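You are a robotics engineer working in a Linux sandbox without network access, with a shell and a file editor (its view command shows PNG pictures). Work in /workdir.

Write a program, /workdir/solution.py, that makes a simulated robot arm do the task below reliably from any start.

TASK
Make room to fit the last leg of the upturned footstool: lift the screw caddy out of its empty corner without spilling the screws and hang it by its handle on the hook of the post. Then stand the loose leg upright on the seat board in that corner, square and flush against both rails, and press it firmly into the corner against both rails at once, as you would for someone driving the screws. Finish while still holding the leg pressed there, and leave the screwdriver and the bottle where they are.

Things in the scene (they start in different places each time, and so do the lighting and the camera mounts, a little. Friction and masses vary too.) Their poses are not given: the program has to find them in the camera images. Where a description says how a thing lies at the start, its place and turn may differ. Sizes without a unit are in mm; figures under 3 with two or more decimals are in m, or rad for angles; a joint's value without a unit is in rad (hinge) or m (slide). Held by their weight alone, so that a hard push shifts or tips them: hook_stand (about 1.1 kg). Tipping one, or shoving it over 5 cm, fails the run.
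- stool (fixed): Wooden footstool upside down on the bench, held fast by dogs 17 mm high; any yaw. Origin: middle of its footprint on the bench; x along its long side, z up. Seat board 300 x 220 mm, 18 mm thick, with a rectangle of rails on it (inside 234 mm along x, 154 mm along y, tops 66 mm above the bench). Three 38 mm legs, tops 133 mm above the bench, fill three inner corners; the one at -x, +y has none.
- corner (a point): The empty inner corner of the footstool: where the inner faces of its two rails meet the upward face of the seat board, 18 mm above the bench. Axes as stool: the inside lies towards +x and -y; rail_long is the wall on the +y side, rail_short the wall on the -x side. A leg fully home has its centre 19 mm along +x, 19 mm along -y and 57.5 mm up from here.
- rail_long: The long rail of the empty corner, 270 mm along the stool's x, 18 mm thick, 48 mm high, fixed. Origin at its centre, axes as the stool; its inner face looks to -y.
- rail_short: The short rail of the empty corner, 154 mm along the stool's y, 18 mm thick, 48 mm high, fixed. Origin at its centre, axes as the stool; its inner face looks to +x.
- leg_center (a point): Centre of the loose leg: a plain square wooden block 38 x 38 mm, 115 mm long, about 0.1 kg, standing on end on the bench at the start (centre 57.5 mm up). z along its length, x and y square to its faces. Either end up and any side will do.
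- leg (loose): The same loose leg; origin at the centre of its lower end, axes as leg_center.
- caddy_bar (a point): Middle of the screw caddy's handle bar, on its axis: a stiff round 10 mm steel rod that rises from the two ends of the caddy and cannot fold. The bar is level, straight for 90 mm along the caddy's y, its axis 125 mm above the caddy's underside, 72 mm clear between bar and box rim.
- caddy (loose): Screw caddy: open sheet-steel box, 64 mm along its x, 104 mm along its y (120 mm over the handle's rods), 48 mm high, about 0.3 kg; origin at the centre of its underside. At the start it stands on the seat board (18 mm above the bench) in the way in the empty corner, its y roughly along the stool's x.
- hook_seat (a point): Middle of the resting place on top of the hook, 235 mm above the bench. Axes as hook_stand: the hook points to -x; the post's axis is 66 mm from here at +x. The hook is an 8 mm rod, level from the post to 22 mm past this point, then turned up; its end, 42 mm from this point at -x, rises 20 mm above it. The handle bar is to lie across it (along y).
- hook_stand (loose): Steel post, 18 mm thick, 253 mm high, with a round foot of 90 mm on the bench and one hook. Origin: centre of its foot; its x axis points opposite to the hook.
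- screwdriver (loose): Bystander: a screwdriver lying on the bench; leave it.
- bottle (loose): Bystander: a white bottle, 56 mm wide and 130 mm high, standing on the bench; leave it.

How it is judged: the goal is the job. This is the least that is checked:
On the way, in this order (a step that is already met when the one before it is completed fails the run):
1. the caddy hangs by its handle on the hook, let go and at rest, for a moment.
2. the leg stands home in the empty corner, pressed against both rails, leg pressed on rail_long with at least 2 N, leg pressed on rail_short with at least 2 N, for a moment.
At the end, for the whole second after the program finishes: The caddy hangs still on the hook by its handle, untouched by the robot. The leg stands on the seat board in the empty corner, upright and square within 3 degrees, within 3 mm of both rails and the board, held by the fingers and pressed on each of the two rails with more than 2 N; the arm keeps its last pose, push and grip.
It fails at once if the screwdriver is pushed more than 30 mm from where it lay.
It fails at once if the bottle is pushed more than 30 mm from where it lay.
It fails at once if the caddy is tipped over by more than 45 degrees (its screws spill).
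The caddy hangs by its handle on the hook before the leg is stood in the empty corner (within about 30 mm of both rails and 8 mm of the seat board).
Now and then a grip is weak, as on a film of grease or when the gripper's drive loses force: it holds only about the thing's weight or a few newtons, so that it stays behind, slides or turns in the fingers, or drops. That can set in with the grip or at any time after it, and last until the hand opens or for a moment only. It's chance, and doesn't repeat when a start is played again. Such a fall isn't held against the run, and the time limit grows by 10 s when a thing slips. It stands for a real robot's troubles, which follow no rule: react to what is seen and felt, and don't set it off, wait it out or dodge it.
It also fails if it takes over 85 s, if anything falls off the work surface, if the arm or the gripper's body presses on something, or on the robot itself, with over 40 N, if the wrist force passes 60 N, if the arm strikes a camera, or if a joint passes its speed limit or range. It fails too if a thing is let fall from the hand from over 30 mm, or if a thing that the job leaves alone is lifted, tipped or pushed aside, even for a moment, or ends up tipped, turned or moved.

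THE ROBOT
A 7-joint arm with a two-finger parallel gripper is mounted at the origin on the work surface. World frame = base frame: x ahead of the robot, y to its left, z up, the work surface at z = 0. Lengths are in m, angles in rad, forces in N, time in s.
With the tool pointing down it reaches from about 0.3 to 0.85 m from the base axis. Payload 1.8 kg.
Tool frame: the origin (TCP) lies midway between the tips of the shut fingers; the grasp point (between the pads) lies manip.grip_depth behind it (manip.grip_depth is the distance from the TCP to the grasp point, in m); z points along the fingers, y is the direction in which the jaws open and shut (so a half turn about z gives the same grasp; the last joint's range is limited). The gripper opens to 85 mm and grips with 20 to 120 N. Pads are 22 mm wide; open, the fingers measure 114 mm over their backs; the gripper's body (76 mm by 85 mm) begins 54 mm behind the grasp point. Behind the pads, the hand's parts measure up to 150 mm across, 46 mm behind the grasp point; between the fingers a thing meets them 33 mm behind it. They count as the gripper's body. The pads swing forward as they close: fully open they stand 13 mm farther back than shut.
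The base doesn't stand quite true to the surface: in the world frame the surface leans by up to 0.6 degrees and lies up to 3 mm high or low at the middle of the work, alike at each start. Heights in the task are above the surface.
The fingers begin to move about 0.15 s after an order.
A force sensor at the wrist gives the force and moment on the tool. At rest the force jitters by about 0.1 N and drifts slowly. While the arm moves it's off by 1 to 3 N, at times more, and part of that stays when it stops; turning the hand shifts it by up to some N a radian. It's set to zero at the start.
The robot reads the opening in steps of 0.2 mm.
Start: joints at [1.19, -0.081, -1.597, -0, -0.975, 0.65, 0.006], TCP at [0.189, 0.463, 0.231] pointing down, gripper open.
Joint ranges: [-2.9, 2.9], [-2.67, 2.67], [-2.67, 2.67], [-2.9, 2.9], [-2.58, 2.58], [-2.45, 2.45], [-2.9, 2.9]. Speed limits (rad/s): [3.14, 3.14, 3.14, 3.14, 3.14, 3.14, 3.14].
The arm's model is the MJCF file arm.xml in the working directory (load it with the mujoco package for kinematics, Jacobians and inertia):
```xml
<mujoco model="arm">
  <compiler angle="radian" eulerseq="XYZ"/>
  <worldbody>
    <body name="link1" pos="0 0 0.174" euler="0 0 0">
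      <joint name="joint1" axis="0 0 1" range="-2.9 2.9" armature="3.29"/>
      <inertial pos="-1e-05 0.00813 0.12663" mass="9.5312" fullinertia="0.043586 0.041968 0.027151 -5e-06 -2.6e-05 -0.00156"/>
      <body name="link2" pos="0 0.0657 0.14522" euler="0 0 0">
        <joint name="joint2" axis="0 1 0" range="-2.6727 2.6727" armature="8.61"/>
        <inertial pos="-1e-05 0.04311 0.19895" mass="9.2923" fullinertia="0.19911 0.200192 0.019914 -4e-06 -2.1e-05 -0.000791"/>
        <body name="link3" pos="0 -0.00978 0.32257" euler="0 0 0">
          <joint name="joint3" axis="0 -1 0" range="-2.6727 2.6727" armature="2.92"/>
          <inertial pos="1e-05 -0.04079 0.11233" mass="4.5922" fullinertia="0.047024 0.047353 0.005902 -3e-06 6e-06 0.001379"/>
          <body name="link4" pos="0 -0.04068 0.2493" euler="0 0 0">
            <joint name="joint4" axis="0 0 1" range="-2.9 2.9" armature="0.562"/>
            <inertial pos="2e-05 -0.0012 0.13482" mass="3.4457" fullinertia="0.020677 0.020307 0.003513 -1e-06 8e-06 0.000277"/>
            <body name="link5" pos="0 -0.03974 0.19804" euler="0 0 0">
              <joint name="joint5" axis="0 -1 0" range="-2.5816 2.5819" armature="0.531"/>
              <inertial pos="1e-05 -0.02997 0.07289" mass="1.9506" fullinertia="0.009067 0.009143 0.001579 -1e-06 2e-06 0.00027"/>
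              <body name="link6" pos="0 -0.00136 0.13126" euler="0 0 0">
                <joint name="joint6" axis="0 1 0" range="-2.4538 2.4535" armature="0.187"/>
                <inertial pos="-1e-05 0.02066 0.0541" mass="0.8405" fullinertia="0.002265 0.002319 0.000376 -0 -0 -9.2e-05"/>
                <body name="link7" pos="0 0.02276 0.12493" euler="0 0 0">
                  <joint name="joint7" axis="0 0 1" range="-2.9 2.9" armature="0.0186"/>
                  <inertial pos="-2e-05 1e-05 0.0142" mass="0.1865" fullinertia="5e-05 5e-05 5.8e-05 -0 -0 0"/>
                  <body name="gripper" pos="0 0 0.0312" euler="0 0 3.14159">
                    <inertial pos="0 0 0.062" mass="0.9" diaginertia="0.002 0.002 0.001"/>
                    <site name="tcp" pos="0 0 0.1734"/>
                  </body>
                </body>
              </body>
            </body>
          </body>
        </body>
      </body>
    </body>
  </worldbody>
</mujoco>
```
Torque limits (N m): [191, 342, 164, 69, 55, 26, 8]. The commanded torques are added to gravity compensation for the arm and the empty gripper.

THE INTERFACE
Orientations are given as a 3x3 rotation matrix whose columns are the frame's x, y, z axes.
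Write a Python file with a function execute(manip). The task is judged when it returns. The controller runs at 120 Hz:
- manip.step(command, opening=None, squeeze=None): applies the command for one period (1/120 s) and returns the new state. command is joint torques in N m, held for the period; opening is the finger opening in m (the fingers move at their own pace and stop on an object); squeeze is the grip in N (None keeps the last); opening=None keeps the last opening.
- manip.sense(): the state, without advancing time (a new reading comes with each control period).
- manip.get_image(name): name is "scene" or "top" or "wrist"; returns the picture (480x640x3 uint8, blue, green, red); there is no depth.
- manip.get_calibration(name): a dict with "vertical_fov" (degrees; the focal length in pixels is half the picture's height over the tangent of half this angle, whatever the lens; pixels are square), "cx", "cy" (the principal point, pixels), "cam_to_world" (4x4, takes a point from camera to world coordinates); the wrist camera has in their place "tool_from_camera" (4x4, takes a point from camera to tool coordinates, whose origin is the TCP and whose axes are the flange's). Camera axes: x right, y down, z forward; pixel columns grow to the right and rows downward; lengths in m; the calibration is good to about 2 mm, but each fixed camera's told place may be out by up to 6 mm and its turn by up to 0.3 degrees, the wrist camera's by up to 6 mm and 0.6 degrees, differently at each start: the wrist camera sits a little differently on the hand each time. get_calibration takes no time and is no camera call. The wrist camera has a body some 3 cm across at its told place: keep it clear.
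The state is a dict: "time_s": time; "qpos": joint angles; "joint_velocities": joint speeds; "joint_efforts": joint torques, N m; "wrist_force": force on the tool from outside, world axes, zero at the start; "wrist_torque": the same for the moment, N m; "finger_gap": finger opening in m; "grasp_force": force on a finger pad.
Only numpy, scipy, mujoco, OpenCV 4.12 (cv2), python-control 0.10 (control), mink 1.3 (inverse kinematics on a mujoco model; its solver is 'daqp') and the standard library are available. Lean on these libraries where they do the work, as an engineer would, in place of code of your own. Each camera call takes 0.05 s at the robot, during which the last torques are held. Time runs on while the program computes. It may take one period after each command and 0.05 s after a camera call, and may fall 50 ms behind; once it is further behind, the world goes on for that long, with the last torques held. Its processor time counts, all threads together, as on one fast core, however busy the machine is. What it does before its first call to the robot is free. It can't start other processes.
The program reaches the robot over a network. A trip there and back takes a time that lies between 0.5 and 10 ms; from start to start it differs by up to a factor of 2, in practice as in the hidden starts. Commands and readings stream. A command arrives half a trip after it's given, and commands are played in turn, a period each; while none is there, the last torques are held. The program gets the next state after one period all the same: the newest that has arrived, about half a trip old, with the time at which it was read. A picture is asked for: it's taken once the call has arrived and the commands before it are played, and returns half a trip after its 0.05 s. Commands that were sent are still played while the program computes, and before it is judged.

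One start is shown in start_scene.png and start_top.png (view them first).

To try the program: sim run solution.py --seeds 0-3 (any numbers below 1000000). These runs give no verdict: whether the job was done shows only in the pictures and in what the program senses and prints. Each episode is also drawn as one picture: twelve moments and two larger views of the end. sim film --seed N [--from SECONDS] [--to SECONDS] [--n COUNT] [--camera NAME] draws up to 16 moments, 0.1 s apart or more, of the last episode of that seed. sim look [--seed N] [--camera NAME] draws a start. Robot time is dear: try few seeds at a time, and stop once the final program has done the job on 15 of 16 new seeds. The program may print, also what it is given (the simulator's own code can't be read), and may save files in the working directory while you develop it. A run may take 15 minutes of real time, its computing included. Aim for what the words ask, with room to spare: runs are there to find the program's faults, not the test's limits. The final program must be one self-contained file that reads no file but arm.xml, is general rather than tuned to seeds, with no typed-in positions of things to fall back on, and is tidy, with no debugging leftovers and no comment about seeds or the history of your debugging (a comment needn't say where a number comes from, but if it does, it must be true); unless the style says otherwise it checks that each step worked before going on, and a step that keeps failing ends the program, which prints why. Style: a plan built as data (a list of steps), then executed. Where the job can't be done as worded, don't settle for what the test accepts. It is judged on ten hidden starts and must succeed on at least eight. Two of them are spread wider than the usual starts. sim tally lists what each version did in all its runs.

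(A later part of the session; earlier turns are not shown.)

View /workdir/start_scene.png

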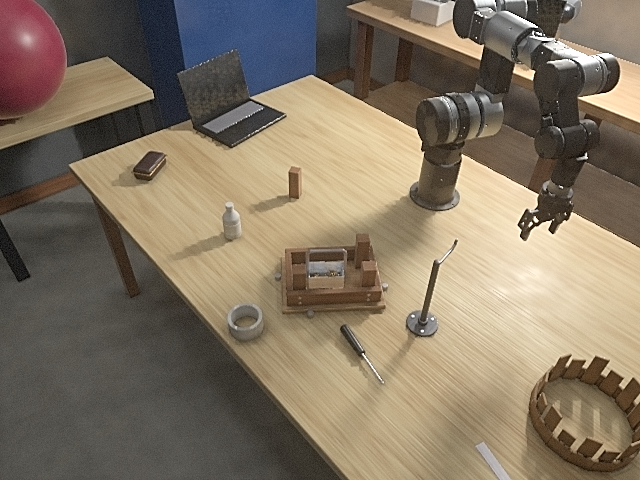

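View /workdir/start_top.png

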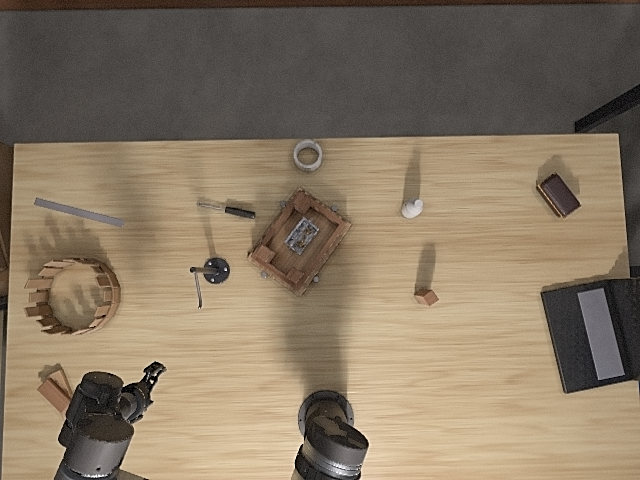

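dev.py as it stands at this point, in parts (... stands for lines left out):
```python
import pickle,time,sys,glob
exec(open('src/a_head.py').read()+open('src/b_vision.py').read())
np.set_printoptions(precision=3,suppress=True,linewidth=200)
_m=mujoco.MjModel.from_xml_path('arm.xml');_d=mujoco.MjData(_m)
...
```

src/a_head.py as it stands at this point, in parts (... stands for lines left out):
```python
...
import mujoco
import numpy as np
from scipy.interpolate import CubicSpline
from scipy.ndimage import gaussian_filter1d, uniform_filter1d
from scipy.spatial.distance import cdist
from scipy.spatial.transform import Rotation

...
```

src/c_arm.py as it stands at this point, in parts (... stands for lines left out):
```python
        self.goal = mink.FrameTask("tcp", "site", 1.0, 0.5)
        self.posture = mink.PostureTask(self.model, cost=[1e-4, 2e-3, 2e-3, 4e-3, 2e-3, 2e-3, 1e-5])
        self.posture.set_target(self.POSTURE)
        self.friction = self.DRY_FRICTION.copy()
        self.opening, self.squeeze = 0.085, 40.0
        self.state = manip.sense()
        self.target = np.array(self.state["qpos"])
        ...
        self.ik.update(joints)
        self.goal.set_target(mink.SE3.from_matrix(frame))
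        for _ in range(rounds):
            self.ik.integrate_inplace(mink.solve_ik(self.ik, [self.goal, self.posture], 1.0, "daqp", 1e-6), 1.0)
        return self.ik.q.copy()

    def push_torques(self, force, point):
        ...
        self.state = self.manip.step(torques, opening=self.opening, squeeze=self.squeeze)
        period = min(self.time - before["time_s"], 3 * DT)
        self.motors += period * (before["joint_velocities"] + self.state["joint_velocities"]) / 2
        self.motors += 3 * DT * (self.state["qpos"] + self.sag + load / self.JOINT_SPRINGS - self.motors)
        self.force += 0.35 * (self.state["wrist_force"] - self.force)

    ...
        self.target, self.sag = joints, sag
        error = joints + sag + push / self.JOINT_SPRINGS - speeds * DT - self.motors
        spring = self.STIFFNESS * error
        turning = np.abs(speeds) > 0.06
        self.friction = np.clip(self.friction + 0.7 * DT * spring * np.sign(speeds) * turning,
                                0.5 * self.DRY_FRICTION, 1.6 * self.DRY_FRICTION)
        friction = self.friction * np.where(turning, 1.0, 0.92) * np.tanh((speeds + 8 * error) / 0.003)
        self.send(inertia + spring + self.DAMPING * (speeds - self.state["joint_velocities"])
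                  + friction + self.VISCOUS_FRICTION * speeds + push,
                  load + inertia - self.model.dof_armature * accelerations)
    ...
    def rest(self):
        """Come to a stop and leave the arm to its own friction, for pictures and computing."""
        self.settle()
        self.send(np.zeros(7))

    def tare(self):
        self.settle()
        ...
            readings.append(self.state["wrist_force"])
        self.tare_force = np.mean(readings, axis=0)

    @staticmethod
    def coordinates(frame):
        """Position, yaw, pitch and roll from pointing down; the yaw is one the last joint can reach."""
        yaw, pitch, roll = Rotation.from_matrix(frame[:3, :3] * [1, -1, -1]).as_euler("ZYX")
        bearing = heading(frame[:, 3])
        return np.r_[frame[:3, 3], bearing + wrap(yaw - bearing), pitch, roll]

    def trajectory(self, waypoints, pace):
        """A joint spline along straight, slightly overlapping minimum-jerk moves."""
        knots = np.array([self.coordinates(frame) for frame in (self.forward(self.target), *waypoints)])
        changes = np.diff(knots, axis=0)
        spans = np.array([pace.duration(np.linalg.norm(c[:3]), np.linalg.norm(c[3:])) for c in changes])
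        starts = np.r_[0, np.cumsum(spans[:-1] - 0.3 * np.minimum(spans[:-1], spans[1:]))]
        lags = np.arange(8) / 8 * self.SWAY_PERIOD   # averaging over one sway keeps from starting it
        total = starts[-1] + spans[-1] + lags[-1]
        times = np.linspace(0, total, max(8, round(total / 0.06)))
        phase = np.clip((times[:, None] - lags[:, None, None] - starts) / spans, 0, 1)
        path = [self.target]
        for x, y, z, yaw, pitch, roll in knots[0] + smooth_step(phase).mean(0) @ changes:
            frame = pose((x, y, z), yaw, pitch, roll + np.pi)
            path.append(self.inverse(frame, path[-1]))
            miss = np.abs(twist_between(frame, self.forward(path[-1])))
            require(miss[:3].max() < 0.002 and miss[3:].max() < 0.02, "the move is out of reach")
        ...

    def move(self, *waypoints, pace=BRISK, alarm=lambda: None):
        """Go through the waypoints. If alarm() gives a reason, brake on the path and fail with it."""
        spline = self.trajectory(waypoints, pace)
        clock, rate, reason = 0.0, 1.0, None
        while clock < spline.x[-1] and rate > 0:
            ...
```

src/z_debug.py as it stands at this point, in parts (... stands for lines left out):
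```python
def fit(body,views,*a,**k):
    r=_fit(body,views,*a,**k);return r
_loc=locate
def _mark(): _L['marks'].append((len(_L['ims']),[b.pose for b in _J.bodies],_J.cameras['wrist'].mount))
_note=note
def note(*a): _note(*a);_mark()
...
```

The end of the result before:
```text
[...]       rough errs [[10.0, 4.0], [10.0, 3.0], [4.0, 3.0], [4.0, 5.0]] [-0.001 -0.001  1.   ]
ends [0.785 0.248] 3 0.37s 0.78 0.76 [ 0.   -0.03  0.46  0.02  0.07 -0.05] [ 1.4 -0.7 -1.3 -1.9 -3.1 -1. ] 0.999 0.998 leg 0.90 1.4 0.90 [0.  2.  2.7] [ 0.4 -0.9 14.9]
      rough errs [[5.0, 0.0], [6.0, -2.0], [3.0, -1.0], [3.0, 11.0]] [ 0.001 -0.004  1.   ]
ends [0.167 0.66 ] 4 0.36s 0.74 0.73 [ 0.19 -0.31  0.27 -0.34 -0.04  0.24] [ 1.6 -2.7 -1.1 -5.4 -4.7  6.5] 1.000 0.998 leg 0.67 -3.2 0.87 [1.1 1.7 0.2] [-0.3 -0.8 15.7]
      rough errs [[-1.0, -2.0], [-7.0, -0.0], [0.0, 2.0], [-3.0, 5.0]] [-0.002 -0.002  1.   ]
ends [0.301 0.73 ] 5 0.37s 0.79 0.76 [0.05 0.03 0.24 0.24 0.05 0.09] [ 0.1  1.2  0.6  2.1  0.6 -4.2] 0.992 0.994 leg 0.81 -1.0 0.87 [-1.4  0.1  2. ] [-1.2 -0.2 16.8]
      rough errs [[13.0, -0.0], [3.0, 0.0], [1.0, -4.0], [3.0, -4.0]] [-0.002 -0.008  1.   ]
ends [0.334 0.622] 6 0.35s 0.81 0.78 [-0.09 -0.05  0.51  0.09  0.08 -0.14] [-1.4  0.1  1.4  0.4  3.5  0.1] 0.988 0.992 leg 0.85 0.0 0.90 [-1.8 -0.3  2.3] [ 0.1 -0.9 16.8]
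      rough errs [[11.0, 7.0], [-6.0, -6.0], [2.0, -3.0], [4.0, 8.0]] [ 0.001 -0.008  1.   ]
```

```bash
cd /workdir; cat > t7.py <<'E'
import dev
from dev import *
dev.note=print;out=[]
for seed in (1,2):
  D=pickle.load(open(f'data/s{seed}.pkl','rb'));cam=Camera(D['cal']['wrist']);M0=cam.mount;C0=cam.certainty;f0=cam.focal;L=D['log']
  ims=[(i,s) for n,i,s in D['ims'] if n=='wrist']
  W=[View(i,cam,fk(s['qpos']),s['finger_gap']) for i,s in ims]
  S=Survey(*[View(i,Camera(D['cal'][n])) for n,i,s in D['ims'][:2]])
  B=stool_shape();B.pose=R0=S.stool()[0];C=caddy_shape();C.pose=S.caddy(B.pose[:3,3],.1,.018)[0];sp=[.01,.01,.003,.006,.006,.1]
  def f2(b,v,*a,**k):
    r=fit(b,v,*a,**k)
    if b is B:print(len(v),round(r,2),P(b.pose),(twist_between(M0,cam.mount)*1e3).round(1),round(cam.focal/f0,3))
    return r
  dev.fit=f2
  calibrate_on_stool(B,W[:3],[C])
  for k in range(5): cam.certainty=C0;f2(B,W[:3],[C],sp,True,(5,4,3,3))
E
python t7.py
```

```text
1 0.72 [573.04  14.32   0.87 161.76  -0.06  -0.01] [ 0. -0.  0. -0.  0. -0.] 1.0
1 0.58 [573.2   14.99   1.21 161.21  -0.26   0.31] [ 0. -0.  0. -0.  0. -0.] 1.0
1 0.71 [574.31  21.23   0.83 161.81  -0.27  -0.31] [ 0. -0.  0. -0.  0. -0.] 1.0
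1 0.54 [574.83  23.34   1.34 163.16  -0.16  -0.08] [ 0. -0.  0. -0.  0. -0.] 1.0
1 0.65 [580.66  20.35   0.91 161.74  -0.14  -0.19] [ 0. -0.  0. -0.  0. -0.] 1.0
1 0.65 [580.67  20.24   0.98 161.59  -0.32  -0.26] [ 0. -0.  0. -0.  0. -0.] 1.0
ends [0.662 0.178]
1 0.72 [573.05  14.42   0.99 161.72  -0.11  -0.  ] [ 0. -0.  0. -0.  0. -0.] 1.0
1 0.71 [574.11  21.41   0.77 161.79  -0.43  -0.44] [ 0. -0.  0. -0.  0. -0.] 1.0
1 0.65 [580.71  20.36   1.   161.68  -0.4   -0.28] [ 0. -0.  0. -0.  0. -0.] 1.0
3 0.23 [577.09  17.02   0.07 161.69  -0.35  -0.14] [ 4.7 -4.  -1.   4.6  7.   4.2] 1.004
3 0.58 [577.6   17.46   2.02 161.97  -0.44  -0.41] [ 0.9  2.6  4.3 15.5  8.9  2.5] 0.989
3 0.66 [577.62  17.13   2.46 162.2   -0.21  -0.43] [ 2.3  3.9  5.4 15.2  5.8 -5.9] 0.983
3 0.71 [577.64  17.14   2.23 162.29  -0.13  -0.5 ] [ 2.7  2.6  4.6 11.1  5.2 -8.9] 0.985
3 0.71 [577.6   17.08   1.99 162.24  -0.12  -0.46] [ 2.7  1.8  3.9  9.3  5.  -8.5] 0.988
3 0.7 [577.57  17.06   1.83 162.16  -0.13  -0.44] [ 2.8  1.4  3.5  8.5  4.5 -7.2] 0.989
3 0.7 [577.56  17.03   1.71 162.11  -0.14  -0.42] [ 2.9  1.1  3.2  8.1  4.1 -6.3] 0.99
1 0.73 [560.26  29.36   0.32  33.05  -0.37   0.15] [-0. -0.  0.  0.  0. -0.] 1.0
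1 0.72 [560.26  29.38   0.33  33.04  -0.37   0.15] [-0. -0.  0.  0.  0. -0.] 1.0
1 0.64 [554.4   29.68   0.74  33.42   0.05  -0.4 ] [-0. -0.  0.  0.  0. -0.] 1.0
1 0.62 [554.59  29.63   1.24  33.12  -0.24  -0.48] [-0. -0.  0.  0.  0. -0.] 1.0
1 0.7 [553.41  37.64   0.22  33.31   0.35   0.35] [-0. -0.  0.  0.  0. -0.] 1.0
1 0.71 [553.63  37.62   0.62  33.     0.1    0.39] [-0. -0.  0.  0.  0. -0.] 1.0
ends [0.229 0.73 ]
1 0.83 [ 560.36   29.51    0.28 -146.99    0.51   -0.15] [-0. -0.  0.  0.  0. -0.] 1.0
1 0.76 [ 555.03   29.17    1.51 -146.7     0.19    0.89] [-0. -0.  0.  0.  0. -0.] 1.0
1 0.76 [ 553.54   37.69    0.58 -146.94   -0.16   -0.51] [-0. -0.  0.  0.  0. -0.] 1.0
3 0.35 [ 558.28   33.53   -0.76 -146.56    0.18    0.24] [  1.2  -8.4  -3.7  -1.7 -13.6 -19.1] 1.007
3 0.74 [ 557.79   33.74   -0.11 -146.33    0.07   -0.01] [  2.4  -4.9  -1.5  -3.1 -11.6 -13.4] 0.997
3 0.78 [ 557.64   33.98    0.21 -146.36    0.14   -0.28] [  1.6  -4.8  -0.8  -3.   -9.3 -11.4] 0.997
3 0.77 [ 557.64   34.04    0.3  -146.4     0.2    -0.34] [  0.7  -4.7  -0.6  -2.9  -7.1 -10.7] 0.997
3 0.76 [ 557.66   34.07    0.39 -146.42    0.25   -0.36] [  0.2  -4.6  -0.4  -2.5  -6.  -10.4] 0.997
3 0.76 [ 557.66   34.08    0.43 -146.43    0.26   -0.38] [  0.1  -4.5  -0.3  -2.3  -5.6 -10.4] 0.996
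3 0.76 [ 557.66   34.08    0.42 -146.43    0.26   -0.38] [  0.1  -4.5  -0.3  -2.3  -5.5 -10.4] 0.996
```

```bash
cd /workdir; python - <<'E'
from ed import F
f=F('b_vision.py')
f.r("WOOD_BEVEL = 0.0003","WOOD_BEVEL = 0.0004")
f.r('"""Lens and mount of a camera; `certainty` is the information matrix of mount and focal length."""\n','"""Lens and mount of a camera, as told and as refined."""\n\n    SPREAD = (0.003, 0.003, 0.003, 0.005, 0.005, 0.005, 0.006)   # of told place, turn and focal length\n')
f.between("        self.certainty =","\n\nclass View","""        self.told_mount, self.told_focal = self.mount, self.focal

    def correction(self):
        return np.r_[twist_between(self.told_mount, self.mount), np.log(self.focal / self.told_focal)]
""")
f.between("    camera = views[0].camera\n    body_prior","        found = [np","""    camera, start = views[0].camera, body.pose
    prior = np.diag(np.r_[spread, camera.SPREAD] ** -2.0)
    free = slice(13 if calibrate else 6)
    for reach in reaches:
        normal = prior.copy()
        pull = -prior @ np.r_[twist_between(start, body.pose), camera.correction()]
""")
f.between("    if calibrate:\n        camera.cert","    return np.concatenate(found)","")
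f.r("    camera, rough = views[0].camera, stool.pose\n    spread = (0.02, 0.02, 0.003, 0.006, 0.006, 0.1)\n    apparent, leg, evidence = {},","    rough, apparent, leg, evidence = stool.pose, {},")
f.r("2)), spread, 0.03, 2)","2)), STOOL_SPREAD, 0.03, 2)");f.r("fit(stool, [view], others, spread)","fit(stool, [view], others, STOOL_SPREAD)")
f.between("    stool.pose, told =",None,'''    refine_on_stool(stool, views, others, (3, 3), apparent)
    return refine_on_stool(stool, views, others, (5, 4, 3, 3) * 5)


def refine_on_stool(stool, views, others, reaches, apparent=None):
    level = pose((*stool.pose[:2, 3], 0), yaw_of(stool.pose))
    return fit(stool, views, others, STOOL_SPREAD, reaches, calibrate=True, apparent=apparent, about=level)
''')
f.r("calibrate=False, reaches=(8, 6, 4, 3, 3), apparent=None)","reaches=(8, 6, 4, 3, 3), calibrate=False, apparent=None, about=None)")
f.r("views[0].camera, body.pose\n","views[0].camera, body.pose if about is None else about\n")
f.between("    `spread` is how far",'    """\n    camera, start','''    `spread` is how far, along its own axes, it may be from its present pose or from `about`. With
    `calibrate` the camera's mount and focal length are refined too. `apparent` maps each view to the
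    pose at which to look for the edges. Returns the share of the outline that was found.
''')
f.r("EDGE_NOISE = 1.5   # pixels\n","""EDGE_NOISE = 1.5   # pixels
# How far a guessed pose may be out, in shift and turn along its own axes.
STOOL_SPREAD = (0.02, 0.02, 0.002, 0.005, 0.005, 0.1)
RESTING = (0.01, 0.01, 0.003, 0.004, 0.004, 0.1)
LOOSE = (0.01, 0.01, 0.01, 0.15, 0.15, 0.15)
""")
f.r("def slide(body, views, others, span):","def slide(body, views, others, span, step=0.0025, samples=120):")
f.r("span + 0.001, 0.0025)","span + step / 2, step)");f.r("// 120)","// samples)")
f.r("shifts = np.array([(x, y, 0) for x, y in product(steps, steps)])","shifts = np.stack(np.meshgrid(steps, steps, 0), axis=-1).reshape(-1, 3)")
f.r('''    def edges(self, body''','''    def overlook(self, body):
        """Blank a known body's edges in the grain, so that a search is not drawn to them."""
        for pixel in self.edges(body, [])[1]:
            cv2.circle(self.grain(), pixel.round().astype(int).tolist(), 4, 0, -1)

    def edges(self, body''')
f.r('''    def hides(self''','''    def contains(self, points):
        """Whether any of the world points is inside one of the body's boxes."""
        points = apply(np.linalg.inv(self.pose), points)
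        return any(((points > low) & (points < high)).all(1).any() for low, high in self.boxes)

    def hides(self''')
f.r('''    def caddy(self, near''','''    def lying_leg(self, stool, near):
        spots = self.showing("wood", 0.03, stool)
        spots = spots[np.linalg.norm(spots[:, :2] - near[:2], axis=1) < 0.35]
        require(len(spots), "the leg is not on the bench")
        guesses = self.turned(spots, np.pi, 24)
        scores = (self.cover(self.top, "wood", guesses, rectangle(0.05, 0.012, 0.03))
                  - self.cover(self.top, "wood", guesses, rectangle(0.07, 0.032, 0.02)) / 2)
        return self.best(guesses, scores, LEG_SIDE / 2)

    def free_spots(self):
        """Spots within easy reach with bare bench all around them."""
        clutter = np.r_[self.showing("any", 0), self.showing("steel", 0)]
        reach = np.linalg.norm(self.spots, axis=1)
        spots = self.spots[(reach > 0.36) & (reach < 0.62) & (self.spots[:, 0] > 0.4 * reach)][::5]
        return spots[KDTree(clutter).query(spots)[0] > 0.10]

    def caddy(self, near''')
F('a_head.py').r("from scipy.ndimage import gaussian_filter1d, uniform_filter1d\n","from scipy.spatial import KDTree\n")
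f=F('c_arm.py')
f.r("        self.friction = self.DRY_FRICTION.copy()\n","")
f.between("        turning = np.abs","        self.send(inertia","""        friction = self.DRY_FRICTION * np.tanh((speeds + 8 * error) / 0.003)
        friction *= np.where(np.abs(speeds) > 0.06, 1.0, 0.94)
""")
f.r("self.motors += 3 * DT * (","self.motors += self.LINK_TRUST * (")
f.r("    POSTURE =","    LINK_TRUST = np.array([0.025] * 6 + [1.0])   # per period, pulls the motor angles to the links'\n    POSTURE =")
f.r('''    def trajectory(''','''    @staticmethod
    def frame_at(coordinates):
        return pose(coordinates[:3], *coordinates[3:] + (0, 0, np.pi))

    def between(self, first, second, count):
        """Tool poses along the move from one to another."""
        return [self.frame_at(c) for c in np.linspace(self.coordinates(first), self.coordinates(second), count)]

    def reaches(self, frame):
        """Whether the pose can be had with room left in every joint."""
        bearing = heading(frame[:, 3])
        seed = np.r_[bearing, self.POSTURE[1:6], bearing - self.coordinates(frame)[3]]
        joints = self.inverse(frame, np.clip(seed, -2.8, 2.8), rounds=8)
        return (np.abs(twist_between(frame, self.forward(joints))).max() < 0.001
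                and (np.abs(joints) < self.model.jnt_range[:, 1] - 0.25).all())

    def trajectory(''')
f.r('''        for x, y, z, yaw, pitch, roll in knots[0] + smooth_step(phase).mean(0) @ changes:
            frame = pose((x, y, z), yaw, pitch, roll + np.pi)
''','''        for frame in map(self.frame_at, knots[0] + smooth_step(phase).mean(0) @ changes):
''')
f.r('''            self.ik.integrate_inplace(mink.solve_ik(self.ik, [self.goal, self.posture], 1.0, "daqp", 1e-6), 1.0)
''','''            change = mink.solve_ik(self.ik, [self.goal, self.posture], 1.0, "daqp", 1e-6, limits=self.limits)
            self.ik.integrate_inplace(change, 1.0)
''')
f.r("        self.opening, self.squeeze = 0.085","        self.limits = [mink.ConfigurationLimit(self.model, min_distance_from_limits=0.06)]\n        self.opening, self.squeeze = 0.085")
f.r("        spline = self.trajectory(","        self.send(np.zeros(7))\n        spline = self.trajectory(")
E
cat > src/d_job.py <<'E'


# ---------------------------------------------------------------- the job

TRAVEL_HEIGHT = 0.31      # the fingertips pass over the post
CARRY_FLOOR = 0.158       # a carried thing's underside passes over the stool's legs and the bottle
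BAR_GRIP_OFFSET = 0.023   # the pads hold the bar beside its middle, which is left for the hook
THREADING_LIFT = 0.042    # the hook's end then passes midway between bar and box
LEG_GRIP_DEPTH = 0.022    # grasp point below the leg's top
PUSH = np.array([12.0, 12.0, 4.0])   # N, towards rail_short, rail_long and the seat board
GOOD_FIT = 0.45           # share of an outline that has to be found in the pictures


class Job:
    """What is known about the scene, and the actions that the plan is made of."""

    def __init__(self, manip):
        self.stool, self.caddy, self.stand = stool_shape(), caddy_shape(), stand_shape()
        self.leg, self.bottle = leg_shape(), bottle_shape()
        self.bodies = [self.stool, self.caddy, self.stand, self.leg, self.bottle]
        self.manip, self.arm = manip, Arm(manip)
        self.cameras = {name: Camera(manip.get_calibration(name)) for name in ("top", "scene", "wrist")}
        self.held = self.in_hand = self.held_gap = self.free_spots = None
        self.stool_views = []

    # ------------------------------------------------------------ looking

    def survey(self):
        self.arm.rest()
        return Survey(*(View(self.manip.get_image(name), self.cameras[name]) for name in ("top", "scene")))

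    def step_aside(self):
        """Take the arm out of the fixed cameras' way, to the side away from where the hand is."""
        bearing = -np.copysign(1.1, self.arm.tool[1, 3])
        self.travel(pose(yaw=bearing) @ hand_pose((0.45, 0, TRAVEL_HEIGHT), 0))

    def snap(self):
        return View(self.manip.get_image("wrist"), self.cameras["wrist"], self.arm.tool, self.arm.gap)

    def look(self):
        self.arm.rest()
        return self.snap()

    def look_at(self, point, height, aside, turn=0.0, ahead=0.04):
        """A wrist view with the TCP at a height and the camera ahead and to the left of a point."""
        yaw = heading(point) + turn
        place = apply(pose((*point[:2], height), yaw), (ahead - self.cameras["wrist"].mount[0, 3], aside, 0))
        reach = np.linalg.norm(place[:2])
        place[:2] *= np.clip(reach, 0.3, 0.75) / reach
        self.travel(hand_pose(place, yaw))
        return self.look()

    def look_from_both_sides(self, point, height):
        self.arm.opening = 0.085
        side = np.copysign(0.085, np.cross(point, self.arm.tool[:3, 3])[2])
        if np.linalg.norm((point - apply(self.stand.pose, HOOK_SEAT))[:2]) < 0.28:
            height = max(height, TRAVEL_HEIGHT)
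        return [self.look_at(point, height, aside) for aside in (side, -side)]

    def others(self, body):
        return [other for other in self.bodies if other is not body]

    def on_bench(self, frame):
        """A level pose, set on the bench as that leans under the stool."""
        x, y, _ = apply(np.linalg.inv(self.stool.pose), frame[:3, 3])
        return self.stool.pose @ pose((x, y, frame[2, 3]), yaw_of(frame) - yaw_of(self.stool.pose))

    # ------------------------------------------------------------ moving

    def clearance(self, tool, opening, ignore=None):
        """Room between the hand and wrist, taken as a set of balls, and the known things."""
        finger = opening / 2 + 0.006
        balls = [(0, side * y, z, radius) for side in (-1, 1) for y, z, radius in (
            (finger, -0.012, 0.012), (finger, -0.035, 0.015), (0.05, -0.07, 0.027), (0.02, -0.11, 0.045))]
        balls += [(0, 0, -back, 0.06) for back in (0.2, 0.27, 0.34)]
        balls = np.array(balls + [(*self.cameras["wrist"].mount[:3, 3], 0.03)])
        points = np.concatenate([body.skeleton() for body in self.others(ignore)])
        centres = apply(tool, balls[:, :3])
        return (np.minimum(cdist(centres, points).min(1), centres[:, 2] + 0.02) - balls[:, 3]).min()

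    def choose(self, tools, opening, ignore):
        """Of equivalent hand poses, one in reach, with room around it, that needs little turning."""
        def cost(tool):
            twist = wrap(heading(tool[:, 3]) - yaw_of(tool))
            return (300 * max(0.0, 0.03 - self.clearance(tool, opening, ignore))
                    + 100 * (not self.arm.reaches(tool)) + abs(twist - self.arm.target[6]) + 0.3 * abs(twist))
        return min(tools, key=cost)

    def route(self, start, goal, room):
        """Waypoints to the goal: straight, or with the least sideways detour that leaves enough room."""
        across = unit(np.cross(UP, goal[:3, 3] - start[:3, 3]))
        routes = []
        for detour in sorted(0.05 * np.arange(-5, 6), key=abs):
            via = shifted(self.arm.between(start, goal, 3)[1], detour * across)
            tools = self.arm.between(start, via, 12)[1:] + self.arm.between(via, goal, 12)[1:-1]
            least = min(min(room(tool), np.linalg.norm(tool[:2, 3]) - 0.24) for tool in tools)
            routes.append((least - 0.02 * abs(detour), [via, goal] if detour else [goal]))
            if least > 0.022:
                return routes[-1][1]
        return max(routes, key=lambda entry: entry[0])[1]

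    def travel(self, goal):
        """Take the empty hand to a pose, over the top of everything if the straight way is tight."""
        def room(tool):
            return self.clearance(tool, max(self.arm.opening, self.arm.gap))

        start = self.arm.tool
        if min(map(room, self.arm.between(start, goal, 24))) > 0.03:
            self.arm.move(*self.route(start, goal, room))
        else:
            up, over = (shifted(end, max(0.0, TRAVEL_HEIGHT - end[2, 3]) * UP) for end in (start, goal))
            self.arm.move(up, *self.route(up, over, room), goal)

    def carry(self, goal):
        """Take the held thing to a tool pose, going round the post and what hangs on it."""
        tall = np.concatenate([body.skeleton() for body in (self.stand, self.caddy) if body is not self.held])
        load = apply(self.in_hand @ np.linalg.inv(self.held.pose), self.held.skeleton())

        def room(tool):
            return min(cdist(apply(tool, load), tall).min(), self.clearance(tool, self.arm.gap, self.held))

        self.arm.move(*self.route(self.arm.tool, goal, room), pace=LOADED, alarm=self.slip_alarm)

    def bump_alarm(self, limit):
        before = self.arm.force.copy()
        return lambda: self.slip_alarm() or (np.linalg.norm(self.arm.force - before) > limit
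                                             and "the hand ran into something")

    def slip_alarm(self):
        """Keeps the held thing's pose up to date, and tells when it has left the fingers."""
        if self.held and self.arm.gap < self.held_gap - 0.004:
            self.held = None
            return "it slipped out of the fingers"
        if self.held:
            self.held.pose = self.arm.tool @ self.in_hand
        return None

    # ------------------------------------------------------------ holding things

    def at_grasp(self, frame):
        """The tool pose that puts the grasp point at a frame."""
        return frame @ pose((0, 0, self.manip.grip_depth))

    def placing(self, frame):
        """The tool pose that puts the held thing at a frame."""
        return frame @ np.linalg.inv(self.in_hand)

    def grip(self, body, tool, width, squeeze):
        self.arm.opening = width + FINGER_PLAY
        self.travel(tool @ pose((0, 0, -0.08)))
        self.arm.move(tool, pace=CAREFUL, alarm=self.bump_alarm(9.0))
        self.arm.set_fingers(0.0, 20.0)
        require(abs(self.arm.gap - width) < 0.005, f"the fingers closed to {self.arm.gap * 1000:.0f} mm")
        for self.arm.squeeze in np.linspace(20.0, squeeze, 20):
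            self.arm.wait(DT)
        firm = self.arm.wait(0.4, lambda: self.arm.state["grasp_force"] > 0.9 * squeeze)
        require(firm, "the grip is weak")
        self.held, self.held_gap = body, self.arm.gap
        self.in_hand = np.linalg.solve(self.arm.tool, body.pose)

    def let_go(self):
        self.held = None
        self.arm.set_fingers(min(self.arm.gap + FINGER_PLAY, 0.085), 20.0)

    def check_held(self):
        reason = self.slip_alarm()
        require(self.held, reason or "the hand is empty")

    def has_shifted(self, view):
        """Whether the held thing has moved in the fingers; if so, its new seat there is taken over."""
        self.check_held()
        body, expected = self.held, self.held.pose
        found = fit(body, [view], [self.stool], (0.004, 0.004, 0.004, 0.04, 0.04, 0.04), (6, 4, 3, 3))
        if found < 0.6:
            pivot = view.carrier @ pose((0, 0, -self.manip.grip_depth))
            guesses = [pivot @ pose((0, 0, drop), pitch=pitch) @ np.linalg.solve(pivot, expected)
                       for drop, pitch in product((0, 0.008, 0.016, 0.026), np.radians(range(-20, 21, 4)))]
            nearby = found, body.pose
            found = locate(body, [view], [self.stool], guesses, (0.004, 0.004, 0.004, 0.04, 0.04, 0.04), 0.005)
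            if found < nearby[0] + 0.1:
                found, body.pose = nearby
        moved = twist_between(expected, body.pose)
        note("held", found, moved * 1000)
        require(found > 0.3, "it no longer sits in the fingers as it did")
        if np.linalg.norm(moved[:3]) < 0.009 and np.linalg.norm(moved[3:]) < 0.05:
            body.pose = expected
            return False
        self.in_hand = np.linalg.solve(view.carrier, body.pose)
        return True

    def lift(self):
        """Lift a little, make sure that the thing has come along, then lift it clear."""
        self.arm.move(shifted(self.arm.tool, 0.012 * UP), pace=CAREFUL, alarm=self.slip_alarm)
        require(not self.has_shifted(self.look()), "it shifted in the fingers")
        require(self.arm.state["grasp_force"] > 0.5 * self.arm.squeeze, "the grip is weak")
        self.rise()

    def rise(self):
        rise = max(0.0, CARRY_FLOOR - self.held.skeleton()[:, 2].min())
        self.arm.move(shifted(self.arm.tool, rise * UP), pace=LOADED, alarm=self.bump_alarm(15.0))

    def touch_down(self, tool):
        """Lower the held thing to just above a tool pose, and on by feel until it rests."""
        self.arm.move(shifted(tool, 0.007 * UP), pace=CAREFUL, alarm=self.bump_alarm(7.0))
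        self.arm.tare()
        met = self.arm.feel_down(0.02, 2.0)
        self.check_held()
        require(met, "it met nothing to rest on")

    def put_on_bench(self, stance):
        """Put the held thing down at the nearest free spot; `stance` is its pose relative to the spot."""
        spots = self.free_spots[cdist(self.free_spots[:, :2], self.stand.skeleton()[:, :2]).min(1) > 0.2]
        require(len(spots), "there is no free spot on the bench")
        spot = spots[np.linalg.norm(spots - self.arm.tool[:3, 3], axis=1).argmin()]
        places = turns(self.on_bench(pose(spot)), range(0, 360, 30))
        tool = self.choose([self.placing(place @ stance) for place in places], self.arm.gap, self.held)
        self.carry(shifted(tool, (CARRY_FLOOR + 0.01) * UP))
        self.arm.move(shifted(tool, 0.03 * UP), pace=LOADED, alarm=self.slip_alarm)
        self.touch_down(tool)
        self.let_go()
        self.back_off()

    def back_off(self):
        self.arm.move(self.arm.tool @ pose((0, 0, -0.075)), pace=LOADED)

    def free_hand(self):
        """After a failure: set down whatever is still held, open the fingers and draw back."""
        self.slip_alarm()
        if self.held and self.held.skeleton()[:, 2].min() > BOARD_TOP + 0.022:
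            self.clear_hook()
            self.rise()
            self.put_on_bench(pose((0, 0, LEG_LENGTH / 2 if self.held is self.leg else 0)))
            return
        if self.held:
            self.arm.tare()
            self.arm.feel_down(0.025, 2.0)
            self.slip_alarm()
        self.let_go()
        self.back_off()

    # ------------------------------------------------------------ finding things

    def find_things(self):
        survey = self.survey()
        self.stool.pose, score = survey.stool()
        require(score > 0.5, "the stool is not to be seen")
        self.stand.pose, score = survey.stand(self.stool.pose)
        require(score > 1.0, "the post is not to be seen")
        self.leg.pose, score = survey.standing_leg(self.stool.pose)
        require(score > 1.5, "the loose leg is not to be seen")
        self.caddy.pose, _ = survey.caddy(self.stool.pose[:3, 3], 0.1, BOARD_TOP)
        self.bottle.pose, _ = survey.bottle(self.stool.pose, self.stand.pose)
        self.free_spots = survey.free_spots()

    def measure_stool(self):
        """Views with the hand turned three ways give the stool's pose and the wrist camera's mount."""
        self.stool_views = [self.look_at(self.stool.pose[:3, 3], height, aside, turn)
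                            for height, aside, turn in ((0.31, 0.11, 1.4), (0.38, 0.0, 0.0), (0.31, 0.11, -1.4))]
        found = calibrate_on_stool(self.stool, self.stool_views, self.others(self.stool))
        note("stool", found, self.cameras["wrist"].correction() * 1000)
        require(found > GOOD_FIT, "the stool's outline does not fit")

    def measure_hook(self):
        foot = self.stand.pose[:3, 3]
        inward = -np.sign(foot[1])
        views = [self.look_at(foot, 0.40, 0.05 * inward, ahead=0.02)]
        self.stand.pose = self.on_bench(pose((*foot[:2], 0)))
        slide(self.stand, views, [], 0.025)
        locate(self.stand, views, [], turns(self.stand.pose, range(0, 360, 4)), RESTING, 0.0075)
        middle = apply(self.stand.pose, HOOK_SEAT / 1.5)
        views += [self.look_at(middle, TRAVEL_HEIGHT, side * 0.08, ahead=0.02) for side in (-inward, inward)]
        refine_on_stool(self.stool, self.stool_views + views, self.others(self.stool), (5, 4, 3, 3) * 2)
        found = locate(self.stand, views, self.others(self.stand), turns(self.stand.pose, (-2, 0, 2)), RESTING, 0.005)
        note("stand", found, self.cameras["wrist"].correction() * 1000)
        require(found > GOOD_FIT, "the hook's outline does not fit")

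    # ------------------------------------------------------------ the caddy

    def measure_caddy(self):
        found = locate(self.caddy, self.stool_views, self.others(self.caddy),
                       turns(self.on_bench(self.caddy.pose), range(-16, 17, 4)), RESTING, 0.02)
        note("caddy", found)
        require(found > GOOD_FIT, "the caddy's outline does not fit")

    def find_caddy_again(self):
        """Look for the caddy near where it was last known: on the hook, upright, or leaning."""
        last, others = self.caddy.pose[:3, 3], self.others(self.caddy)
        self.step_aside()
        rough, _ = self.survey().caddy(last, 0.2, BOARD_TOP)
        centre = rough[:3, 3]
        views = self.look_from_both_sides(centre, TRAVEL_HEIGHT)
        guesses = [frame for floor in (0, BOARD_TOP, RAIL_TOP) for frame in turns(
            self.on_bench(pose((*centre[:2], floor), yaw_of(rough))), range(-18, 19, 6))]
        found = locate(self.caddy, views, others, guesses + [self.seated()], LOOSE, 0.025, 5)
        note("caddy again", found, _P(self.caddy.pose))
        if found < 0.65:
            guesses = [pose((*centre[:2], rim), yaw_of(rough) + yaw, pitch, roll) @ pose((0, 0, -0.048))
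                       for rim, yaw, pitch, roll in product((0.07, 0.085, 0.1), (-0.2, 0, 0.2),
                                                            *[np.linspace(-0.6, 0.6, 7)] * 2)]
            found = locate(self.caddy, views, [], guesses + [self.caddy.pose], LOOSE, 0.025, 20)
            found = fit(self.caddy, views, others, LOOSE)
            note("caddy leaning", found, _P(self.caddy.pose))
        if found < 0.55:
            self.caddy.pose = rough
            raise StepFailed("the caddy is not found upright; it may have tipped over")

    def grip_caddy(self):
        grips = [self.at_grasp(frame @ hand_pose(BAR - (0, BAR_GRIP_OFFSET, 0), np.pi / 2))
                 for frame in turns(self.caddy.pose, (0, 180))]
        self.grip(self.caddy, self.choose(grips, 2 * BAR_RADIUS + FINGER_PLAY, self.caddy), 2 * BAR_RADIUS, 80.0)

    def seated(self):
        """The caddy's pose when it hangs on the hook's seat."""
        return self.stand.pose @ pose(HOOK_SEAT + BAR_RADIUS * UP - BAR)

    def hanging(self, out=0.0, up=0.0):
        """The tool pose that puts the bar on the hook's seat, or out from and above it.

        The hand stays upright even if the caddy has swung round in the fingers.
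        """
        tools = [frame @ hand_pose(BAR, np.pi / 2) @ pose(-apply(self.in_hand, BAR))
                 for frame in turns(self.seated() @ pose((-out, 0, up)), (0, 180))]
        return self.choose(tools, self.arm.gap, self.caddy)

    def bar_miss(self):
        """Where the middle of the bar is from its place on the hook, along the stand's axes."""
        return apply(np.linalg.solve(self.seated(), self.caddy.pose), BAR) - BAR

    def caddy_hangs(self):
        return self.held is not self.caddy and (np.abs(self.bar_miss()) < (0.04, 0.03, 0.015)).all()

    def bring_caddy_to_hook(self):
        self.carry(self.hanging(0.105, THREADING_LIFT))
        if self.has_shifted(self.look()):
            self.arm.move(self.hanging(0.105, THREADING_LIFT), pace=CAREFUL, alarm=self.slip_alarm)

    def hang_caddy(self):
        self.arm.move(self.hanging(0, THREADING_LIFT), pace=LOADED, alarm=self.bump_alarm(7.0))
        self.touch_down(self.hanging())
        note("bar on seat", self.bar_miss() * 1000)
        self.let_go()
        self.back_off()

    def clear_hook(self):
        """Draw the held caddy back off the hook, if it is on it."""
        if self.held is self.caddy and np.linalg.norm(self.bar_miss()[:2]) < 0.09:
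            self.arm.move(self.hanging(-self.bar_miss()[0], THREADING_LIFT), self.hanging(0.105, THREADING_LIFT),
                          pace=CAREFUL, alarm=self.slip_alarm)

    def check_caddy_hangs(self):
        found = locate(self.caddy, [self.look()], [self.stand], [self.caddy.pose, self.seated()],
                       (0.01, 0.01, 0.003, 0.1, 0.1, 0.1))
        note("hangs", found, self.bar_miss() * 1000, _P(self.caddy.pose)[4:])
        require(found > GOOD_FIT and self.caddy_hangs(), "the caddy is not on the hook")

    # ------------------------------------------------------------ the leg

    def measure_leg(self):
        """Measure the leg where it is believed to stand."""
        centre = self.leg.pose[:3, 3]
        views = self.look_from_both_sides(centre, 0.22)
        floor = BOARD_TOP if self.stool.contains([(*centre[:2], BOARD_TOP / 2)]) else 0.0
        guesses = turns(self.on_bench(pose((*centre[:2], floor + LEG_LENGTH / 2))), range(0, 90, 8))
        found = locate(self.leg, views, self.others(self.leg), guesses, RESTING, 0.025)
        note("leg", found)
        require(found > GOOD_FIT and self.leg_is_possible(), "the leg does not stand where it was expected")

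    def leg_is_possible(self):
        core = np.concatenate([rectangle(0.012, 0.012, z, 2) for z in np.linspace(-0.05, 0.05, 9)])
        return not self.stool.contains(apply(self.leg.pose, core))

    def find_leg_again(self):
        """Look for the leg where it was last known, then on the bench, then in and about the stool."""
        last = self.leg.pose
        searches = [self.measure_leg] if last[2, 3] < 0.13 and tilt_of(last) < 0.3 else []
        for search in searches + [self.find_leg_on_bench, self.find_leg_at_stool]:
            try:
                return search()
            except StepFailed:
                self.leg.pose = last
        raise StepFailed("the leg is nowhere to be found")

    def find_leg_on_bench(self):
        self.step_aside()
        survey = self.survey()
        upright, score = survey.standing_leg(self.stool.pose)
        flat, flat_score = survey.lying_leg(self.stool.pose, self.leg.pose[:3, 3])
        note("bench", score, flat_score, _P(upright), _P(flat))
        if score > 2.8:
            self.leg.pose = upright
            self.measure_leg()
        else:
            require(flat_score > 0.6, "the leg is not on the bench")
            self.leg.pose = flat @ pose(pitch=np.pi / 2)
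            self.measure_lying_leg()

    def measure_lying_leg(self):
        flat = self.on_bench(pose((*self.leg.pose[:2, 3], LEG_SIDE / 2), heading(self.leg.pose[:, 2])))
        views = self.look_from_both_sides(flat[:3, 3], 0.2)
        guesses = [frame @ pose(pitch=np.pi / 2) for frame in turns(flat, range(-12, 13, 4))]
        found = locate(self.leg, views, self.others(self.leg), guesses, (0.004, 0.01, 0.01, 0.1, 0.03, 0.03), 0.025)
        note("lying", found, _P(self.leg.pose))
        require(found > 0.55, "the leg's outline does not fit")

    def find_leg_at_stool(self):
        """Try the leg lying, leaning and standing all over the stool, among the edges that are not the stool's."""
        views = self.look_from_both_sides(self.stool.pose[:3, 3], 0.34)
        for view in views:
            view.overlook(self.stool)
        stances = [(90, floor, 180) for floor in (BOARD_TOP, RAIL_TOP)] + [(0, BOARD_TOP, 90)]
        stances += [(lean, BOARD_TOP, 360) for lean in (30, 47, 62)]
        slid, fitted = [], []
        for lean, floor, period in stances:
            lean = np.radians(lean)
            height = floor + (LEG_LENGTH * np.cos(lean) + LEG_SIDE * np.sin(lean)) / 2
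            for frame in turns(self.stool.pose @ pose(height * UP), range(0, period, 9)):
                self.leg.pose = frame @ pose(pitch=lean)
                slid.append((slide(self.leg, views, [], 0.15, 0.005, 40), self.leg.pose))
        for _, frame in sorted(slid, key=lambda entry: -entry[0])[:20]:
            locate(self.leg, views, [self.stool], [frame], LOOSE)
            fitted.append((fit(self.leg, views, [self.stool], LOOSE) * self.leg_is_possible(), self.leg.pose))
        found, self.leg.pose = max(fitted, key=lambda entry: entry[0])
        note("at stool", np.array([f for f, _ in fitted]), _P(self.leg.pose))
        require(found > 0.55, "the leg is not in the stool")

    def leg_stands(self):
        return abs(self.leg.pose[2, 2]) > 0.98

    def leg_grips(self, slant):
        """Tool poses that hold the leg at a slant to its axis, paired with the leg's frame, held end up."""
        depth, back = {0: (LEG_GRIP_DEPTH, 0.0), 45: (0.032, 0.012), 90: (LEG_LENGTH / 2, 0.009)}[slant]
        grip = hand_pose((0, 0, LEG_LENGTH / 2 - depth), 0, np.radians(slant)) @ pose((0, 0, -back))
        frames = [frame for roll in (0, np.pi) for frame in turns(self.leg.pose @ pose(roll=roll), range(0, 360, 90))]
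        return [(tool, frame) for frame in frames for tool in turns(self.at_grasp(frame @ grip), (0, 180))
                if tool[2, 2] < -0.62 and abs(tool[2, 1]) < 0.4]

    def grip_leg(self, slants=(0,)):
        """Grip the leg at the first of the slants for which there is room; returns that slant."""
        opening = LEG_SIDE + FINGER_PLAY
        for slant in slants:
            grips = [(tool, frame) for tool, frame in self.leg_grips(slant)
                     if self.clearance(tool, opening, self.leg) > 0 and self.arm.reaches(tool @ pose((0, 0, -0.08)))]
            if grips:
                best = self.choose([tool for tool, _ in grips], opening, self.leg)
                self.leg.pose = next(frame for tool, frame in grips if tool is best)
                self.grip(self.leg, best, LEG_SIDE, 120.0)
                return slant
        raise StepFailed("there is no room for the fingers around the leg")

    def stand_leg_up(self):
        """Stand a fallen leg on the bench; from a tight place it is first laid out in the open."""
        slant = self.grip_leg((0, 45, 90))
        self.rise()
        if slant == 90:
            self.put_on_bench(hand_pose(LEG_SIDE / 2 * UP, 0) @ shifted(self.in_hand, -self.in_hand[:3, 3]))
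            self.measure_lying_leg()
            self.grip_leg((45,))
            self.rise()
        self.put_on_bench(pose(LEG_LENGTH / 2 * UP))
        self.measure_leg()

    def standing(self, out, up=0.0):
        """The tool pose that stands the leg out from both rails and above the board."""
        homes = turns(self.stool.pose @ pose(LEG_HOME), range(0, 360, 90))
        tool = self.choose([self.placing(frame) for frame in homes], LEG_SIDE, self.leg)
        return shifted(tool, self.stool.pose[:3, :3] @ (out, -out, up))

    def leg_miss(self):
        """Shift and turn of the leg from its home, along the stool's axes."""
        home = self.stool.pose @ pose(LEG_HOME)
        return min((twist_between(home, frame) for frame in turns(self.leg.pose, range(0, 360, 90))),
                   key=lambda twist: abs(twist[5]))

    def bring_leg_to_corner(self):
        self.carry(self.standing(0.009, CARRY_FLOOR - BOARD_TOP))
        self.arm.move(self.standing(0.009, 0.068), pace=LOADED, alarm=self.slip_alarm)

    def lower_leg(self):
        has_shifted = self.has_shifted(self.look())
        self.touch_down(self.standing(0.012 if has_shifted else 0.005))
        note("on board", self.leg_miss() * 1000)
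        require(not has_shifted, "the leg shifted in the fingers")

    def press_leg(self):
        """Slide the leg over the board until it meets both rails, build up the push, and check that it holds."""
        arm = self.arm
        inward = self.stool.pose[:3, :3] * [-1, 1, -1]
        contact = apply(self.stool.pose, (*LEG_HOME[:2], RAIL_TOP - 0.015))
        start, advance = arm.forward(arm.target), np.zeros(3)
        light = np.array([5.0, 5.0, 2.0])

        def pressed():
            return -arm.felt @ inward

        def push(wanted, preload):
            advance[:] += DT * np.clip((0.0015, 0.0015, 0.0009) * (wanted - pressed()), -0.006, 0.006)
            torques = arm.push_torques(inward @ np.c_[preload, pressed()], contact)
            arm.creep(shifted(start, inward @ advance), *torques.T)
            self.check_held()
            require((self.leg_miss()[:3] * (-1, 1, -1) < (0.006, 0.006, 0.015)).all(), "the leg gives way in the fingers")

        try:
            for _ in range(round(4 / DT)):
                push(light, np.clip(pressed() / 2, 0, light))
                if (pressed()[:2] > 0.7 * light[:2]).all():
                    break
            note("touch", pressed(), self.leg_miss() * 1000)
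            for share in np.clip(np.arange(0, 1.3, DT) / 0.6, 0, 1):
                push(light + share * (PUSH - light), light / 3 + share * (PUSH - light / 3))
            note("pressed", pressed(), self.leg_miss() * 1000)
            torques = arm.push_torques(inward @ PUSH, contact)
            for _ in range(round(0.3 / DT)):
                arm.send(torques, torques)
            require(not self.has_shifted(self.snap()), "the leg shifted in the fingers")
            for _ in range(6):
                arm.send(torques, torques)
            miss = np.abs(self.leg_miss())
            note("final", pressed(), self.leg_miss() * 1000)
            require((pressed()[:2] > 0.7 * PUSH[:2]).all(), "the push on the rails does not hold")
            require(arm.state["grasp_force"] > 0.5 * arm.squeeze, "the grip is weak")
            require(miss[:2].max() < 0.004 and miss[3:].max() < np.radians(2), "the leg is not square in the corner")
        except StepFailed:
            for tool in arm.between(arm.tool, start, 80):
                arm.creep(tool)
            raise
        print("Holding the leg in the corner with {:.1f} N and {:.1f} N towards the rails.".format(*pressed()))


# ---------------------------------------------------------------- the plan

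@dataclass(frozen=True)
class Step:
    name: str
    action: Callable                        # raises StepFailed if its own check fails
    remedy: tuple = ()                      # steps to take after a failure ...
    resume: str = None                      # ... before going on from this step (default: this one again)
    skip_if: Callable = lambda job: False


TRIES = 3
FREE_HAND = Step("free the hand", Job.free_hand)
CADDY_AGAIN = dict(remedy=(FREE_HAND, Step("find the caddy again", Job.find_caddy_again)),
                   resume="grip the caddy")
LEG_AGAIN = dict(remedy=(FREE_HAND, Step("find the leg again", Job.find_leg_again)),
                 resume="stand the leg up")

PLAN = [
    Step("find the things", Job.find_things),
    Step("measure the stool", Job.measure_stool),
    Step("measure the hook", Job.measure_hook),
    Step("measure the caddy", Job.measure_caddy, **CADDY_AGAIN),
    Step("grip the caddy", Job.grip_caddy, skip_if=Job.caddy_hangs, **CADDY_AGAIN),
    Step("lift the caddy", Job.lift, skip_if=Job.caddy_hangs, **CADDY_AGAIN),
    Step("bring the caddy to the hook", Job.bring_caddy_to_hook, skip_if=Job.caddy_hangs, **CADDY_AGAIN),
    Step("hang the caddy", Job.hang_caddy, skip_if=Job.caddy_hangs, **CADDY_AGAIN),
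    Step("check that the caddy hangs", Job.check_caddy_hangs, **CADDY_AGAIN),
    Step("measure the leg", Job.measure_leg, **LEG_AGAIN),
    Step("stand the leg up", Job.stand_leg_up, skip_if=Job.leg_stands, **LEG_AGAIN),
    Step("grip the leg", Job.grip_leg, **LEG_AGAIN),
    Step("lift the leg", Job.lift, **LEG_AGAIN),
    Step("bring the leg to the corner", Job.bring_leg_to_corner, **LEG_AGAIN),
    Step("lower the leg onto the board", Job.lower_leg, **LEG_AGAIN),
    Step("press the leg into the corner", Job.press_leg, **LEG_AGAIN),
]


def execute(manip):
    cv2.setNumThreads(1)
    job = Job(manip)
    queue, failures = list(PLAN), Counter()
    while queue:
        step = queue[0]
        try:
            if not step.skip_if(job):
                step.action(job)
            queue.pop(0)
        except StepFailed as failure:
            failures[step.name] += 1
            print(f"{job.arm.time:.1f} s: '{step.name}' failed: {failure}.")
            if failures[step.name] == TRIES:
                print(f"Giving up: '{step.name}' has failed {TRIES} times.")
                job.arm.rest()
                return
            if step.resume:
                queue = [*step.remedy, *PLAN[[other.name for other in PLAN].index(step.resume):]]
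E
python - <<'E'
from ed import F
f=F('d_job.py');f.r("PUSH = np.array","FINGER_PLAY = 0.026       # how much wider than a thing the fingers open\nPUSH = np.array")
F('z_debug.py').r("_J.cameras['wrist'].mount))","_J.cameras['wrist'].mount,_J.cameras['wrist'].focal,_J.cameras['wrist'].centre))")
E
./go.sh 7-10
```

```text
seed 7: stopped at 0.00 s: the program stopped with an error, or used up its computing time (0.0 s)
  peaks : {'wrist_N': 0.0, 'joint_speed': 0.0}
  printed:
    Traceback (most recent call last):
      File "/workdir/trial.py", line 1391, in execute
        print('end %.1f'%_now(),'fric',_J.arm.friction/_J.arm.DRY_FRICTION,'stool',_P(_J.stool.pose),'stand',_P(_J.stand.pose))
                                       ^^^^^^^^^^^^^^^
    AttributeError: 'Arm' object has no attribute 'friction'
    Traceback (most recent call last):
      File "/workdir/trial.py", line 1388, in execute
        try: _ex(_M(manip))
             ~~~^^^^^^^^^^^
      File "/workdir/trial.py", line 1343, in execute
        queue, failures = list(PLAN), Counter()
                                      ^^^^^^^
    NameError: name 'Counter' is not defined. Did you mean: 'count'?
seed 8: stopped at 0.00 s: the program stopped with an error, or used up its computing time (0.0 s)
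  peaks : {'wrist_N': 0.0, 'joint_speed': 0.0}
  printed:
    Traceback (most recent call last):
      File "/workdir/trial.py", line 1391, in execute
        print('end %.1f'%_now(),'fric',_J.arm.friction/_J.arm.DRY_FRICTION,'stool',_P(_J.stool.pose),'stand',_P(_J.stand.pose))
                                       ^^^^^^^^^^^^^^^
    AttributeError: 'Arm' object has no attribute 'friction'
    Traceback (most recent call last):
      File "/workdir/trial.py", line 1388, in execute
        try: _ex(_M(manip))
             ~~~^^^^^^^^^^^
      File "/workdir/trial.py", line 1343, in execute
        queue, failures = list(PLAN), Counter()
                                      ^^^^^^^
    NameError: name 'Counter' is not defined. Did you mean: 'count'?
seed 9: stopped at 0.00 s: the program stopped with an error, or used up its computing time (0.0 s)
  peaks : {'wrist_N': 0.0, 'joint_speed': 0.0}
  printed:
    Traceback (most recent call last):
      File "/workdir/trial.py", line 1391, in execute
        print('end %.1f'%_now(),'fric',_J.arm.friction/_J.arm.DRY_FRICTION,'stool',_P(_J.stool.pose),'stand',_P(_J.stand.pose))
                                       ^^^^^^^^^^^^^^^
    AttributeError: 'Arm' object has no attribute 'friction'
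    Traceback (most recent call last):
      File "/workdir/trial.py", line 1388, in execute
        try: _ex(_M(manip))
             ~~~^^^^^^^^^^^
      File "/workdir/trial.py", line 1343, in execute
        queue, failures = list(PLAN), Counter()
                                      ^^^^^^^
    NameError: name 'Counter' is not defined. Did you mean: 'count'?
seed 10: stopped at 0.00 s: the program stopped with an error, or used up its computing time (0.0 s)
  peaks : {'wrist_N': 0.0, 'joint_speed': 0.0}
  printed:
    Traceback (most recent call last):
      File "/workdir/trial.py", line 1391, in execute
        print('end %.1f'%_now(),'fric',_J.arm.friction/_J.arm.DRY_FRICTION,'stool',_P(_J.stool.pose),'stand',_P(_J.stand.pose))
                                       ^^^^^^^^^^^^^^^
    AttributeError: 'Arm' object has no attribute 'friction'
    Traceback (most recent call last):
      File "/workdir/trial.py", line 1388, in execute
        try: _ex(_M(manip))
             ~~~^^^^^^^^^^^
      File "/workdir/trial.py", line 1343, in execute
        queue, failures = list(PLAN), Counter()
                                      ^^^^^^^
    NameError: name 'Counter' is not defined. Did you mean: 'count'?
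4 run
```

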